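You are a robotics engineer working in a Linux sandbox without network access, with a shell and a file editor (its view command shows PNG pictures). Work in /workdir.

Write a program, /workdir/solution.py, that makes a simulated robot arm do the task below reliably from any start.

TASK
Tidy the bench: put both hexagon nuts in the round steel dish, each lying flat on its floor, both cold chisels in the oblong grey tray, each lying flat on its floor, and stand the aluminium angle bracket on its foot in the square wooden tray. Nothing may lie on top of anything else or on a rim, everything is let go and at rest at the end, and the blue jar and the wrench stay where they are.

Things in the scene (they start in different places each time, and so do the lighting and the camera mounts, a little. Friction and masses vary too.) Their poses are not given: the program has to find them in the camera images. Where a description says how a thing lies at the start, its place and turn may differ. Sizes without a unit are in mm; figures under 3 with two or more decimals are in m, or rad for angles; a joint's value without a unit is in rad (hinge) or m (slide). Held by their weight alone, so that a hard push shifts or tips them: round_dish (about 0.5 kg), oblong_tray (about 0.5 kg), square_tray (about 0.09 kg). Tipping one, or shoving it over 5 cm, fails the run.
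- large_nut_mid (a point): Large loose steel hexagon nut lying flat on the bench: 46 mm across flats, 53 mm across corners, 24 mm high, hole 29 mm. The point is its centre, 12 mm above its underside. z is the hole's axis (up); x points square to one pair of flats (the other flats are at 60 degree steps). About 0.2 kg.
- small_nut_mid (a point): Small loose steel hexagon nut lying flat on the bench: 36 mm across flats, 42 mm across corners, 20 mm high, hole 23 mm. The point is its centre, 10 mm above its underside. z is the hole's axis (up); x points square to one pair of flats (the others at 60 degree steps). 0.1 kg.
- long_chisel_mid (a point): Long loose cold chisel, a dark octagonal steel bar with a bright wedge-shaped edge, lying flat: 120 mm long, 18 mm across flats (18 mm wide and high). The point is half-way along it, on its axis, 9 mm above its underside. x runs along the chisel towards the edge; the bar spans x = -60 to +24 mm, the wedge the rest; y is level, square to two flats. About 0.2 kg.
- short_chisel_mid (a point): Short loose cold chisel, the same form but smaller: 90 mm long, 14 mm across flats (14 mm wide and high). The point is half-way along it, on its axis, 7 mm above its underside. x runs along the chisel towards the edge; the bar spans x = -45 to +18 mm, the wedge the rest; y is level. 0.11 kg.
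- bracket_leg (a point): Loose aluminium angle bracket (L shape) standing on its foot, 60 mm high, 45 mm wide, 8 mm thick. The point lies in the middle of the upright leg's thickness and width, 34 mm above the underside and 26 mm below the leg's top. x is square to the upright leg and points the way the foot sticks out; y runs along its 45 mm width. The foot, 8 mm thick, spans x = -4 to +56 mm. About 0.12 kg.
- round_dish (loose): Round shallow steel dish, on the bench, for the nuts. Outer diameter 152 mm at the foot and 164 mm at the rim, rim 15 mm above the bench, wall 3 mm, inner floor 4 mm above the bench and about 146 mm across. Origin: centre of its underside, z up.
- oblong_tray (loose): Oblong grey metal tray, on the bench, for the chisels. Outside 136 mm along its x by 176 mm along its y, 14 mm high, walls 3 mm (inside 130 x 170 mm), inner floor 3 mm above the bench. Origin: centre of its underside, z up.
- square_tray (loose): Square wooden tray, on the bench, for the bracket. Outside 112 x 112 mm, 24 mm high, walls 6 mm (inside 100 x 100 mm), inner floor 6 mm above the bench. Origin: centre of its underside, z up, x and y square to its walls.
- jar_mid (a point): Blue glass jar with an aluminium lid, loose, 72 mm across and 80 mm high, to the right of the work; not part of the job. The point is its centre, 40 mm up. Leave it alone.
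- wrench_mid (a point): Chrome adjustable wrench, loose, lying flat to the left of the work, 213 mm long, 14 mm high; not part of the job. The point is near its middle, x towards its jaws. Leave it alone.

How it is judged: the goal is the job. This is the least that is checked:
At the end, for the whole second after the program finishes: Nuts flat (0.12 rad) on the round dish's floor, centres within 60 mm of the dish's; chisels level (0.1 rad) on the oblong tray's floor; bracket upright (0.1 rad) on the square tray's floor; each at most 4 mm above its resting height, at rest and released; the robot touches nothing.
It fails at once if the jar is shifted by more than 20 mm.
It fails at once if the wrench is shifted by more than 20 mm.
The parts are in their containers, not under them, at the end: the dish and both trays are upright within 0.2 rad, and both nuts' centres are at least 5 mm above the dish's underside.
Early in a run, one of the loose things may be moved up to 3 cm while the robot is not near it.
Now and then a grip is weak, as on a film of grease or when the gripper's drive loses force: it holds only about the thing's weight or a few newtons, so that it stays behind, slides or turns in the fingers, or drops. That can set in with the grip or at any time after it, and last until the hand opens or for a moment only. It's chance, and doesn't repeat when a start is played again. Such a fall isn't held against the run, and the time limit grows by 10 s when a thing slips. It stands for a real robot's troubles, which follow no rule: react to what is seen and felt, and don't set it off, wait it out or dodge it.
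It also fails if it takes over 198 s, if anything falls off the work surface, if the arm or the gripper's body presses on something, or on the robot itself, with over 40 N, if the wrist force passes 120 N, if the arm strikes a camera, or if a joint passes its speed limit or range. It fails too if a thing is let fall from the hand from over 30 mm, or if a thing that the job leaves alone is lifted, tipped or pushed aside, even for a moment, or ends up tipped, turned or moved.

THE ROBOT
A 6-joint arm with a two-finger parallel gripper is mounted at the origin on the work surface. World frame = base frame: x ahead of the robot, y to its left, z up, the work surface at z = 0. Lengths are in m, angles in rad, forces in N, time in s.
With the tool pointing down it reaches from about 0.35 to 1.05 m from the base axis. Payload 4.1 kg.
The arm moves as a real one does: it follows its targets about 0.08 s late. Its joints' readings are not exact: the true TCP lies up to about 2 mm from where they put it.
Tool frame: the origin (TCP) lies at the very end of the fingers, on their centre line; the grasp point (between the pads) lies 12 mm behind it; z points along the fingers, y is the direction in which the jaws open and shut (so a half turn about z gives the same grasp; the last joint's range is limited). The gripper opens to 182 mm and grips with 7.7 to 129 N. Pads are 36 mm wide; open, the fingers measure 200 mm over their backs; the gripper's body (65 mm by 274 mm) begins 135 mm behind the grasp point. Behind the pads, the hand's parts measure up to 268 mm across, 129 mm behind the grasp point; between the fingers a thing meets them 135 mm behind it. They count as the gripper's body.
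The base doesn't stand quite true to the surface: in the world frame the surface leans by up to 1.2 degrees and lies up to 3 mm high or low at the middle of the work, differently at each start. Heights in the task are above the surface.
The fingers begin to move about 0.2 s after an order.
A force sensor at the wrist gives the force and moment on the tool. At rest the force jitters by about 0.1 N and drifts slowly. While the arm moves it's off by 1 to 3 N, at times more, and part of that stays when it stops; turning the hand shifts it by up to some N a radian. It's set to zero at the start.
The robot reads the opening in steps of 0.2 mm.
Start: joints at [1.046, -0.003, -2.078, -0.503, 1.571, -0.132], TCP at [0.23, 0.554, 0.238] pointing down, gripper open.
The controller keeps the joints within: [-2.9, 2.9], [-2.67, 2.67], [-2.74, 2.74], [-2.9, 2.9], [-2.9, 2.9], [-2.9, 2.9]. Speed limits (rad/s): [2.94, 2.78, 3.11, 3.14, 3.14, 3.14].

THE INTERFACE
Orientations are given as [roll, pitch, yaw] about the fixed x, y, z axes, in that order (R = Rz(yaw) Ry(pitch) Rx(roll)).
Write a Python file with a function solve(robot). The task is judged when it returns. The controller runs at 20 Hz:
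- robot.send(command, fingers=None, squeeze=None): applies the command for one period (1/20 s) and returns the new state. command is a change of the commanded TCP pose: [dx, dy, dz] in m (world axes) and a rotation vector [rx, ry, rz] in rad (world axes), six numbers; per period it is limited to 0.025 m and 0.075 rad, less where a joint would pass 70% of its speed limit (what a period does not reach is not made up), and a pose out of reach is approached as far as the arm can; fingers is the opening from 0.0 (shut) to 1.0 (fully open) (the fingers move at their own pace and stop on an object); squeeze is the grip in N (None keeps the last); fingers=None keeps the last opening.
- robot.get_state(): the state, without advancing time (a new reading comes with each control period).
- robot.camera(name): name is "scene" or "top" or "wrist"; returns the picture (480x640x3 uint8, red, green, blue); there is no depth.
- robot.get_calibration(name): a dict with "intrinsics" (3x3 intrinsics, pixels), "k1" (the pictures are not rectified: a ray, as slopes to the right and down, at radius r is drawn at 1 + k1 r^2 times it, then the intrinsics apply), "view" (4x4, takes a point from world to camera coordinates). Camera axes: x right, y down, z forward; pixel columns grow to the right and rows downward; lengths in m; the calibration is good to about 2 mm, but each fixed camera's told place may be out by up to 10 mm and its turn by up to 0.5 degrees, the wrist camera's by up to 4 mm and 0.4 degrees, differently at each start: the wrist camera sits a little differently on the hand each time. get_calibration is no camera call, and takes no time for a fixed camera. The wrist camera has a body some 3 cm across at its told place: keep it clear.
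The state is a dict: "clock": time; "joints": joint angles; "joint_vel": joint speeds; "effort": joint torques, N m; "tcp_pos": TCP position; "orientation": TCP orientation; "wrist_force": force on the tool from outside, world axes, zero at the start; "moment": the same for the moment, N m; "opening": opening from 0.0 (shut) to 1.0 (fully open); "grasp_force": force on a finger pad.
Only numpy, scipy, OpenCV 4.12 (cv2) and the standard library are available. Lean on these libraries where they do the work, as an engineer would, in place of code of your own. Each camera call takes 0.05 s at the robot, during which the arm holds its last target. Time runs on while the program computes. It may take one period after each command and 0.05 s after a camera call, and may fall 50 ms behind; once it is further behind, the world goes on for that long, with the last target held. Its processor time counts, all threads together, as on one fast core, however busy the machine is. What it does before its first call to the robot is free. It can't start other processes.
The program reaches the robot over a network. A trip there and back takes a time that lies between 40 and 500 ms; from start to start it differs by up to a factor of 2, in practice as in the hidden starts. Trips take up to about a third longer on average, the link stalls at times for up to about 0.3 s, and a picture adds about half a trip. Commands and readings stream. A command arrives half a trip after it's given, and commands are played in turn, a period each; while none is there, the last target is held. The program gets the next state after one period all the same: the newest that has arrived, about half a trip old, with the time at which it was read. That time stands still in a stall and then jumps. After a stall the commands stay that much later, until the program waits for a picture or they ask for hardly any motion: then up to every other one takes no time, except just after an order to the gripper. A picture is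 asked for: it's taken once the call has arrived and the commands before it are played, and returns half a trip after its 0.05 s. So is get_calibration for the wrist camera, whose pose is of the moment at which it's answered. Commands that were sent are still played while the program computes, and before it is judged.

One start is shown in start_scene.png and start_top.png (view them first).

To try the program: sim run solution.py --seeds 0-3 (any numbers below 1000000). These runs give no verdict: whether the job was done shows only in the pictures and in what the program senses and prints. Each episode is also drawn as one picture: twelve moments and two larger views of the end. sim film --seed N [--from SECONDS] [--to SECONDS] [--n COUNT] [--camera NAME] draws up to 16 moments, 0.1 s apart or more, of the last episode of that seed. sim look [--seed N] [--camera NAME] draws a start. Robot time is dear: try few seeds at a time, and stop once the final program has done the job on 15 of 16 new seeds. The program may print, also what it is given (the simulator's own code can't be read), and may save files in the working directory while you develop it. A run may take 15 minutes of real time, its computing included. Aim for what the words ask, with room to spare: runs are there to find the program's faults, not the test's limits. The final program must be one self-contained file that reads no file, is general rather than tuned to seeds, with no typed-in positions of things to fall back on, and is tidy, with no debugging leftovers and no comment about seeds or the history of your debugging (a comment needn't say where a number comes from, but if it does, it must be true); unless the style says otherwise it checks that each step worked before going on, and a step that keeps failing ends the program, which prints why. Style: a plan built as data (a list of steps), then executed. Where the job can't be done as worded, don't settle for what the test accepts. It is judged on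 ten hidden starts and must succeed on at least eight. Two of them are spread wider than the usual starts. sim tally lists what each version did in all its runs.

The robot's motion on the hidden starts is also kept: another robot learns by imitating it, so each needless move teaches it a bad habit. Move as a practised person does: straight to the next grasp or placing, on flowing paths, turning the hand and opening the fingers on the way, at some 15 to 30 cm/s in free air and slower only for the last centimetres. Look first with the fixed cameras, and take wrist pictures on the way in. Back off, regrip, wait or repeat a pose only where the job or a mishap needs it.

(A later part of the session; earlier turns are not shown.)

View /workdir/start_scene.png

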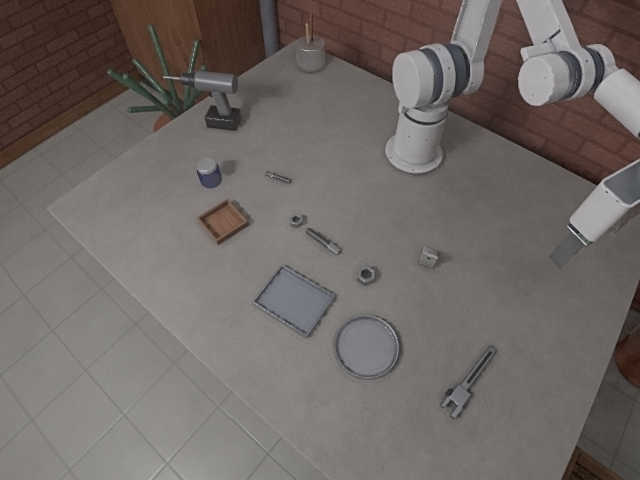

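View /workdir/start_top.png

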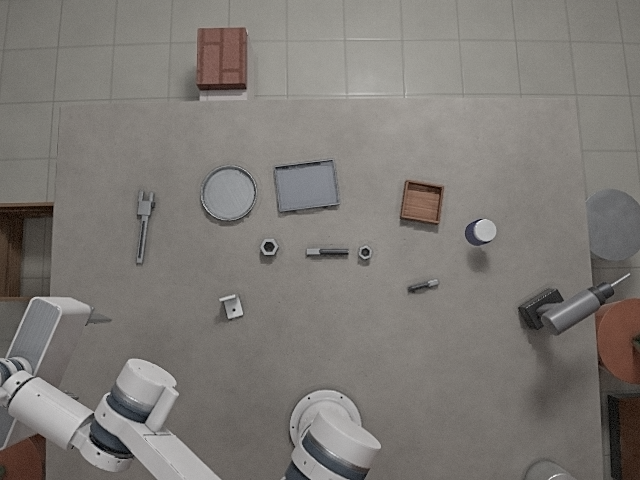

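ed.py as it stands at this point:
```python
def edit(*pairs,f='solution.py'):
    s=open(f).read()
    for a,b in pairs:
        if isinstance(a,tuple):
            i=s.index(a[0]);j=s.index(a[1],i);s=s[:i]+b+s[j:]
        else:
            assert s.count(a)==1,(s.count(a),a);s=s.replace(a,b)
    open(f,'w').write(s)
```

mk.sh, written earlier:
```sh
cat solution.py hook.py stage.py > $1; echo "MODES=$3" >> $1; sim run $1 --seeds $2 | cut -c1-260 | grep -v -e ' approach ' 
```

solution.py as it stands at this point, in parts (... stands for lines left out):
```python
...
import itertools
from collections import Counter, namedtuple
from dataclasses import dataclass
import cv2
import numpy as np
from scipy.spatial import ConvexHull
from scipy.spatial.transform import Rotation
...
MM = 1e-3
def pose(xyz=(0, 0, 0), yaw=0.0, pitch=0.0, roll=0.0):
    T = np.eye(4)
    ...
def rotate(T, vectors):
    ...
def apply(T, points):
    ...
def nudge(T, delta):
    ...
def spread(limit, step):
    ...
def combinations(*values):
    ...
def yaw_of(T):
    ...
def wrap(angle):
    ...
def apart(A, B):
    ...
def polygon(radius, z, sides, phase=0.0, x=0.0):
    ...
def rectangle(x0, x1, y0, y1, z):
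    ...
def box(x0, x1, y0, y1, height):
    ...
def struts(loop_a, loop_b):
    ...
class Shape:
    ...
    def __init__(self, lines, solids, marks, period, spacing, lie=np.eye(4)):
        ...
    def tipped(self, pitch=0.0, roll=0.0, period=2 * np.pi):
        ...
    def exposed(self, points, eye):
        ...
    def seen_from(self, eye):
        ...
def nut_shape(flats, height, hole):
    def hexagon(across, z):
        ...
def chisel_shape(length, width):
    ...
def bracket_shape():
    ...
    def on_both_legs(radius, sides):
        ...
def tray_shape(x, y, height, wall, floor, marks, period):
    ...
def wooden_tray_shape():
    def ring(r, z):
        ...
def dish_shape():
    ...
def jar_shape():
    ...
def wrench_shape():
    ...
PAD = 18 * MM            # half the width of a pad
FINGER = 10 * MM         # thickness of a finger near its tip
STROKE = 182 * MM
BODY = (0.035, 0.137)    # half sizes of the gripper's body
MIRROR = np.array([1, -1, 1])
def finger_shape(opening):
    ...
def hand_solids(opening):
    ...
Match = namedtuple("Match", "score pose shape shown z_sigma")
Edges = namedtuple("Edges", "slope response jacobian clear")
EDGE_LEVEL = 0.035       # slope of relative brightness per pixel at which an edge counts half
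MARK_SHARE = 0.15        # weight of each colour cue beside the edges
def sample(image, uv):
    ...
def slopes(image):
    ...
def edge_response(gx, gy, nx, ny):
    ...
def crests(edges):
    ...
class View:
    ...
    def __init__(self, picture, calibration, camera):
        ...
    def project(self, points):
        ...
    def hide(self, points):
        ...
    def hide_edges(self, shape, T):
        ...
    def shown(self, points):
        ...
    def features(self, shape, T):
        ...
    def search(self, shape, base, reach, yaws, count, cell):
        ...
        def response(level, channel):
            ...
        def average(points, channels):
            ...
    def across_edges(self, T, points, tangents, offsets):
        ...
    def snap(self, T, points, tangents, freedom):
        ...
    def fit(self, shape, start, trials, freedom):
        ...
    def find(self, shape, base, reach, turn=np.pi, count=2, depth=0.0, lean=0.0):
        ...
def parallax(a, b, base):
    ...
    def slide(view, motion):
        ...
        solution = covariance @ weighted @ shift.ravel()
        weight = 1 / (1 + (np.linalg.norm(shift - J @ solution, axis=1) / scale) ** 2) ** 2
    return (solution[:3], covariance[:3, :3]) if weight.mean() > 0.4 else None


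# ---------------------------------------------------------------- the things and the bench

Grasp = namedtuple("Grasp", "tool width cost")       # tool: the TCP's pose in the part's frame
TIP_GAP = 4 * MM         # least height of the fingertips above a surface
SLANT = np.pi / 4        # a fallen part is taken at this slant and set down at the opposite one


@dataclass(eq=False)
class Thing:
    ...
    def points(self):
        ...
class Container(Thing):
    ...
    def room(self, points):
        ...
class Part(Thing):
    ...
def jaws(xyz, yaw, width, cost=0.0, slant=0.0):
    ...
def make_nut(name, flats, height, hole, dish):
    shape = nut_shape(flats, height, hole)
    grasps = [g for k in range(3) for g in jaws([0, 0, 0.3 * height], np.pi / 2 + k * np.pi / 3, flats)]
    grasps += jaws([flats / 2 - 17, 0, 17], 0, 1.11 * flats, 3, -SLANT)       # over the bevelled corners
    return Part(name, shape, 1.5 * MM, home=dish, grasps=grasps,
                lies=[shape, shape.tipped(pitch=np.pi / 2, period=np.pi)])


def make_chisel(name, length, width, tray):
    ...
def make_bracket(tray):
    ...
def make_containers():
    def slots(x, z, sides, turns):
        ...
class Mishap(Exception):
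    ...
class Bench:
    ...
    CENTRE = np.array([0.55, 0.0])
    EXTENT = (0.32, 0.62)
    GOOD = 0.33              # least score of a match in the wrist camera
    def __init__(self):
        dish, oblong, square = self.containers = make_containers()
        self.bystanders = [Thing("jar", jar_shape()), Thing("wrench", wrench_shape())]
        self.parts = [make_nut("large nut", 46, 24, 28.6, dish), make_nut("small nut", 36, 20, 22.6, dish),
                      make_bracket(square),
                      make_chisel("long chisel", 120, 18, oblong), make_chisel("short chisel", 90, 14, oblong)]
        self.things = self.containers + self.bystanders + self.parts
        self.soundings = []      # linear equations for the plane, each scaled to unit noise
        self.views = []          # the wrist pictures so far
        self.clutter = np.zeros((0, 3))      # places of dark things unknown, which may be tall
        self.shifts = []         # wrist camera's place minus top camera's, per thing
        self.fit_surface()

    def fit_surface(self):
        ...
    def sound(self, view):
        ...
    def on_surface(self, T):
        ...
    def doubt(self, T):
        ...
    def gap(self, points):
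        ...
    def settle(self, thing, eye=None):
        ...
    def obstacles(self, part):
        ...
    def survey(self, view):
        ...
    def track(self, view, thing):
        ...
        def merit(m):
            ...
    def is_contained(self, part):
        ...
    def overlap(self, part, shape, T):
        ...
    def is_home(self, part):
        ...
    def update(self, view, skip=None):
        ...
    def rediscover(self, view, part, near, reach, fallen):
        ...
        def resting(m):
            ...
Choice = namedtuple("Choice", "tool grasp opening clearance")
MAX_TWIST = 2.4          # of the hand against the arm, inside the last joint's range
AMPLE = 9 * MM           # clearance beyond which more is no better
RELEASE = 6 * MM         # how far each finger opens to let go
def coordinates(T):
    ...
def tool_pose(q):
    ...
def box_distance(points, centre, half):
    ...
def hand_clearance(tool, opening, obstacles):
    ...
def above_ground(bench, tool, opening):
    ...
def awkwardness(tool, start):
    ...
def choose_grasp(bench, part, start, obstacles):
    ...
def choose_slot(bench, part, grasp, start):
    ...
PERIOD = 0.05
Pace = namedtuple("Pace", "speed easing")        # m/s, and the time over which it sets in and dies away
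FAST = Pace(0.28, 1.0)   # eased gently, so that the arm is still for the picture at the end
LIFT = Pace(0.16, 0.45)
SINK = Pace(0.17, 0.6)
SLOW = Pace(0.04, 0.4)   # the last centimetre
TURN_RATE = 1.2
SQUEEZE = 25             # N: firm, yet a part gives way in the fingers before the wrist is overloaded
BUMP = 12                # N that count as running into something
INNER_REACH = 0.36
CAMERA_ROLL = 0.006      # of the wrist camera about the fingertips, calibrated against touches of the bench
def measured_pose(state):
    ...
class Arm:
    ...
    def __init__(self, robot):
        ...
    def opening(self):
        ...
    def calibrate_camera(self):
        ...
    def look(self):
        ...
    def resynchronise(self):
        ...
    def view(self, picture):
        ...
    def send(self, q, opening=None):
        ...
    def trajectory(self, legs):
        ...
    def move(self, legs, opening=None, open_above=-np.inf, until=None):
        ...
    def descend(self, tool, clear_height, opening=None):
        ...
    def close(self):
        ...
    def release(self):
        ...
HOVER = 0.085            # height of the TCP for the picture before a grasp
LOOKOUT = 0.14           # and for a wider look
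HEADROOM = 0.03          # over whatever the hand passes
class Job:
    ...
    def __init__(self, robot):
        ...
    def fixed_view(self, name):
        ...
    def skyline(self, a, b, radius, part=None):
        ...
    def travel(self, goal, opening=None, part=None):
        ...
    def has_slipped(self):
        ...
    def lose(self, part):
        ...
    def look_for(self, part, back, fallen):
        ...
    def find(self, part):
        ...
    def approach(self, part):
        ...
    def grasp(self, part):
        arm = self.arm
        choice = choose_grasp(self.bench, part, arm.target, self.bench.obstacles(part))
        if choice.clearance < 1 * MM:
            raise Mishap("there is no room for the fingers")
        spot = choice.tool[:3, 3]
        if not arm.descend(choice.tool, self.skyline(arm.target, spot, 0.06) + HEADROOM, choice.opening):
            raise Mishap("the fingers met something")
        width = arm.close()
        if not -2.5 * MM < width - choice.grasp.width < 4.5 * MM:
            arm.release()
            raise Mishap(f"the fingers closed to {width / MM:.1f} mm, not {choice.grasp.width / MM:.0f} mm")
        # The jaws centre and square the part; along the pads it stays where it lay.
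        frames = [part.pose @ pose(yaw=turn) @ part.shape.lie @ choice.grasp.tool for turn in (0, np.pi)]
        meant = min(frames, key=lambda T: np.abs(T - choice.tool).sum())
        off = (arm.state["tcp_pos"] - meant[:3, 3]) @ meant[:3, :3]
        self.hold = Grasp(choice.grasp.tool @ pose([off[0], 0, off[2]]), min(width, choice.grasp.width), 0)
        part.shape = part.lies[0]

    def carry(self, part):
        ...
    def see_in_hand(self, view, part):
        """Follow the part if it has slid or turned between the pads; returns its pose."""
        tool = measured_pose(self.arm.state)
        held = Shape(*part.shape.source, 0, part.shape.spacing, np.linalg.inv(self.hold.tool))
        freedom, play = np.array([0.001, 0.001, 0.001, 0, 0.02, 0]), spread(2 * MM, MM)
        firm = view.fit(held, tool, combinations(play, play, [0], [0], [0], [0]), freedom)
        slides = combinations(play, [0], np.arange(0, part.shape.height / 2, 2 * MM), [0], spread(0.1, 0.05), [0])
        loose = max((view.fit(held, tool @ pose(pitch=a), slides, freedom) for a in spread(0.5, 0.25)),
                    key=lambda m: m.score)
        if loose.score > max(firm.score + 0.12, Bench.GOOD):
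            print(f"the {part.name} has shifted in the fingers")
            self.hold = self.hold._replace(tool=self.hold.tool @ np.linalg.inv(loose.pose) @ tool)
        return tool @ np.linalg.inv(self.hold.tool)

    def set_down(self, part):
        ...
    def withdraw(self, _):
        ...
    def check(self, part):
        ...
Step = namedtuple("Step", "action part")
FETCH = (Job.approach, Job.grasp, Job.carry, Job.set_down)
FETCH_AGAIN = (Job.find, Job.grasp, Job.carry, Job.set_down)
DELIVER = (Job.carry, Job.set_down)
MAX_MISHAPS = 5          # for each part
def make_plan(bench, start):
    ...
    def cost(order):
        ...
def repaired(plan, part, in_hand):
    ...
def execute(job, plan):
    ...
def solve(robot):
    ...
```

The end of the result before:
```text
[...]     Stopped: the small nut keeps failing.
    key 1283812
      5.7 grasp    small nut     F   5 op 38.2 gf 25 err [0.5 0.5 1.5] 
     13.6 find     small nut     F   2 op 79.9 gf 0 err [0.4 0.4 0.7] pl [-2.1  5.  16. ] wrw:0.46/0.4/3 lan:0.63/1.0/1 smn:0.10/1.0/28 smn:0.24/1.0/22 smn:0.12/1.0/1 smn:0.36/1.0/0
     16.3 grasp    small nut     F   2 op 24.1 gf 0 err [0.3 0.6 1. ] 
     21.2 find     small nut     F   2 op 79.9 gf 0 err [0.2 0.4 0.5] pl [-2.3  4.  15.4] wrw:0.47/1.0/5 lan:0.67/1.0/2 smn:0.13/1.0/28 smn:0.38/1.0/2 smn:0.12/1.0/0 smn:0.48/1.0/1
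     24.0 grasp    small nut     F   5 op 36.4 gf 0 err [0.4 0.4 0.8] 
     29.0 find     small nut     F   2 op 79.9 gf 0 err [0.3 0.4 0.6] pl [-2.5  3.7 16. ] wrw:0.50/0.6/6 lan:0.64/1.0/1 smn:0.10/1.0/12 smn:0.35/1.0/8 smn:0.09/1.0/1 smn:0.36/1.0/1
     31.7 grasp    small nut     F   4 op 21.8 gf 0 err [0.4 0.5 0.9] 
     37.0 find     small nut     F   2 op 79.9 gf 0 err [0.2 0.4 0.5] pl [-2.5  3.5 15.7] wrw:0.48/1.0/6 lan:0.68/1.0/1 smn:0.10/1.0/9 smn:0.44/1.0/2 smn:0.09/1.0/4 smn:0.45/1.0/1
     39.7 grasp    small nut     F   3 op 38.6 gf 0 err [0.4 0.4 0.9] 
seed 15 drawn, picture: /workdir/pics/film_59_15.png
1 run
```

```bash
cd /workdir; python3 - <<'E'
from ed import edit
edit((('Grasp = namedtuple','TIP_GAP ='),'''# tool: the TCP's pose in the part's frame. release: its pose over the slot, if that differs.
Grasp = namedtuple("Grasp", "tool width cost release", defaults=[None])
'''),
(("    grasps += jaws([flats / 2 - 17","    return Part(name, shape, 1.5"),'''    # A nut on its side is taken over its corners, and let go tilted past its balance on the floor.
    taken, let_go = (jaws(xyz, 0, 1.1 * flats, 3, slant)
                     for xyz, slant in (([8, 0, height / 2], -1.4), ([3, 0, 0.42 * flats], -SLANT - 0.05)))
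    grasps += [a._replace(release=b.tool) for a, b in zip(taken, let_go)]
'''),
("        self.hold = Grasp(choice.grasp.tool @ pose(","        tool = choice.grasp.tool if choice.grasp.release is None else choice.grasp.release\n        self.hold = Grasp(tool @ pose("),
(("        if loose.score > max(","        return tool @ np.linalg.inv(self.hold.tool)"),'''        shifted = self.hold.tool @ np.linalg.inv(loose.pose) @ tool
        if loose.score > max(firm.score + 0.12, Bench.GOOD) and -shifted[2, 2] > np.cos(SLANT):
            print(f"the {part.name} has shifted in the fingers")
            self.hold = self.hold._replace(tool=shifted)
'''),
("slides = combinations","slides = combinations"),
)
E
sh mk.sh stage_b.py 15 "{'large nut':('tip',1),'small nut':('tip',1),'bracket':('tip',1),'long chisel':('long',)}
_mn=make_nut
def make_nut(name,flats,*a):
    p=_mn(name,flats,*a);p.grasps+=jaws([flats/2-17,0,17],0,1.1*flats,30,-SLANT);return p"
sh mk.sh stage_c.py 13 "{'bracket':('tip',3),'short chisel':('rim',-66,0,16,1.2),'long chisel':('rim',-82,0,3,0)}"
```

```text
seed 15: ran (96.87 s, 4.37 s of it while the program computed)
  peaks (forces smoothed over 0.04 s; joint_speed as a share of its limit): {'wrist_N': 50.68, 'joint_speed': 0.43}
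  printed:
    carry failed for the small nut: it slipped out of the fingers
    grasp failed for the small nut: the fingers closed to 19.8 mm, not 40 mm
    carry failed for the large nut: it slipped out of the fingers
    carry failed for the short chisel: it slipped out of the fingers
    the long chisel has shifted in the fingers
    carry failed for the bracket: it slipped out of the fingers
    Done: every part was seen in its container.
    key 1283812
      5.7 grasp    small nut     F   5 op 37.7 gf 21 err [0.4 0.6 1.5] 
     13.5 find     small nut     F   2 op 79.9 gf 0 err [0.3 0.5 0.7] pl [-1.7  4.3 15.6] wrw:0.45/0.4/4 lan:0.66/1.0/2 smn:0.08/1.0/31 smn:0.34/1.0/17 smn:0.11/1.0/4 smn:0.35/1.0/1
     16.3 grasp    small nut     F   4 op 23.9 gf 0 err [0.2 0.4 0.8] 
     20.2 find     small nut     F   2 op 79.9 gf 0 err [0.1 0.4 0.2] pl [-1.7  4.4 14.9] wrw:0.51/1.0/6 lan:0.62/1.0/2 smn:0.11/1.0/26 smn:0.30/1.0/1 smn:0.11/1.0/0 smn:0.35/1.0/3
     22.0 grasp    small nut     F  11 op 40.3 gf 25 err [0.7 0.7 1.2] 
     25.5 carry    small nut     F  11 op 40.3 gf 25 err [0.2 0.3 1.4] pl [-1.7  4.4 14.9] rod:0.50/0.6/3 sqt:0.44/0.6/6
     28.7 set_down small nut     F   2 op 45.6 gf 0 err [0.2 0.2 0.5] 
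     32.4 grasp    large nut     F   4 op 51.5 gf 25 err [0.5 0.4 1.3] 
     40.1 find     large nut     F   2 op 79.9 gf 0 err [0.4 0.4 0.8] pl [-2.2  4.1 15.5] rod:0.47/0.4/3 smn:0.51/0.9/3 wrw:0.39/1.0/7 shc:0.63/1.0/3 lan:0.09/1.0/31 lan:0.23/1.0/14 lan:0.09/1.0/0 lan:0.27/1.0/1
     42.9 grasp    large nut     F   3 op 52.0 gf 25 err [0.4 0.5 1.1] 
     45.3 carry    large nut     F   4 op 52.0 gf 25 err [0.2 0.5 1.4] 
     48.7 set_down large nut     F   3 op 58.4 gf 0 err [0.2 0.4 0.5] 
     54.2 grasp    short chisel  F   2 op 13.4 gf 25 err [ 0.7 -0.2  1.4] 
     56.3 carry    short chisel  F   2 op 0.5 gf 0 err [-13.5  34.3 -27.8] 
     57.1 find     short chisel  F   2 op 79.9 gf 0 err [0.  0.4 0.5] pl [-2.2  3.1 15.2] rod:0.41/0.5/4 sqt:0.58/1.0/0 lan:0.48/1.0/7 smn:0.39/0.5/2 loc:0.56/1.0/0 shc:0.52/1.0/6 shc:0.59/1.0/1
     58.9 grasp    short chisel  F   2 op 13.4 gf 25 err [0.6 0.2 1.2] 
     61.4 carry    short chisel  F   3 op 13.4 gf 25 err [0.2 0.9 0.8] pl [-2.3  3.1 15.4] obt:0.53/0.7/1 brb:0.48/0.7/2 loc:0.31/0.5/1
     63.9 set_down short chisel  F   2 op 19.8 gf 0 err [0.2 0.1 0.6] 
     68.1 grasp    long chisel   F   3 op 119.4 gf 25 err [0.4 0.7 1.1] 
     70.2 carry    long chisel   F  12 op 119.4 gf 25 err [-0.1  0.7  0.9] pl [-2.5  3.  15.7] obt:0.47/0.4/4 sqt:0.57/0.9/2 shc:0.50/1.0/2
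     72.4 set_down long chisel   F   5 op 121.3 gf 0 err [0.6 0.4 0.8] 
     77.7 grasp    bracket       F   3 op 8.0 gf 25 err [0.3 0.3 0.8] 
     83.8 find     bracket       F   2 op 79.9 gf 0 err [-0.3  1.  -0. ] pl [-2.7  2.6 16.1] jaj:0.30/1.0/3 brb:0.33/1.0/27 brb:0.15/1.0/20 brb:0.16/1.0/20 brb:0.23/1.0/24 brb:0.40/1.0/1 brb:0.16/1.0/1 brb:0.16/1.0/1 brb:0.16/1.0/1
     86.2 grasp    bracket       F   4 op 8.0 gf 25 err [ 0.5 -0.   1.4] 
     88.8 carry    bracket       F  12 op 8.0 gf 25 err [-0.2  0.4  0.7] pl [-2.9  2.3 16.3] rod:0.42/1.0/1 obt:0.44/0.5/2 sqt:0.43/0.7/0 lan:0.42/1.0/1 smn:0.47/1.0/2 loc:0.53/1.0/2
     91.9 set_down bracket       F   2 op 10.8 gf 0 err [0.3 0.3 0.6] 
     93.6 withdraw               F   1 op 20.0 gf 0 err [-0.7  1.4  0.4] pl [-2.9  2.6 16.7] rod:0.51/1.0/1 obt:0.44/0.6/5 sqt:0.45/0.8/1 lan:0.43/1.0/1 smn:0.49/1.0/1 brb:0.48/1.0/2 loc:0.50/1.0/1 shc:0.48/0.8/1
seed 15 drawn, picture: /workdir/pics/film_60_15.png
1 run
seed 13: stopped at 52.00 s: the force at the wrist passed 120 N (52.0 s, 3.15 s of it while the program computed)
  peaks (forces smoothed over 0.04 s; joint_speed as a share of its limit): {'wrist_N': 120.24, 'joint_speed': 0.53}
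  printed:
    carry failed for the short chisel: it slipped out of the fingers
    key 1299612
      5.2 grasp    large nut     F   2 op 45.8 gf 25 err [-0.   0.1  0.4] 
      7.4 carry    large nut     F   4 op 45.8 gf 25 err [0.2 0.9 0.9] pl [  1.  -10.3   2.4] rod:0.45/0.6/3 brb:0.45/1.0/0
     10.9 set_down large nut     F   3 op 49.9 gf 0 err [ 0.2 -1.7  1.1] 
     15.3 grasp    small nut     F   2 op 35.7 gf 25 err [0.2 0.  1.2] 
     17.5 carry    small nut     F  12 op 35.7 gf 25 err [-0.3  0.4  0.8] pl [ -0.  -11.7   4.7] rod:0.42/0.8/2 lan:0.58/1.0/2 brb:0.45/1.0/2
     19.5 set_down small nut     F   3 op 43.2 gf 0 err [ 1.9 -0.6  1.9] 
     23.7 grasp    short chisel  F  10 op 13.4 gf 25 err [ 0.7 -0.   1.4] 
     31.1 find     short chisel  F   2 op 79.9 gf 0 err [-0.5  1.3 -0.3] pl [ -0.2 -13.    3.9] obt:0.57/0.8/12 sqt:0.45/0.9/23 brb:0.51/0.6/4 shc:0.49/0.9/14 shc:0.51/0.9/2 shc:0.52/0.9/2 shc:0.52/0.9/2 shc:0.52/0.9/2 shc:0.52/0.9/2 shc:0.51/0.9
     33.2 grasp    short chisel  F   5 op 13.8 gf 25 err [0.9 0.5 1.4] 
     36.1 carry    short chisel  F   6 op 13.8 gf 25 err [-0.2  0.3  0.5] pl [ -0.2 -13.    3.8] obt:0.51/0.6/3 sqt:0.49/0.8/3
     38.9 set_down short chisel  F   2 op 17.9 gf 0 err [0.3 0.  0.2] 
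     45.3 find     bracket       F   4 op 79.9 gf 0 err [-0.  0. -0.] pl [ -0.3 -12.4   3.5] rod:0.55/1.0/3 obt:0.58/0.6/2 sqt:0.59/0.7/2 lan:0.53/1.0/1 smn:0.58/1.0/3 shc:0.65/1.0/1 brb:0.49/1.0/0 brb:0.24/1.0/3 brb:0.24/1.0/3 brb:0.22/1.0/0 
     48.9 grasp    bracket       F 100 op 77.1 gf 42 err [56.3  5.9 28.1] 
seed 13 drawn, picture: /workdir/pics/film_61_13.png
1 run
```

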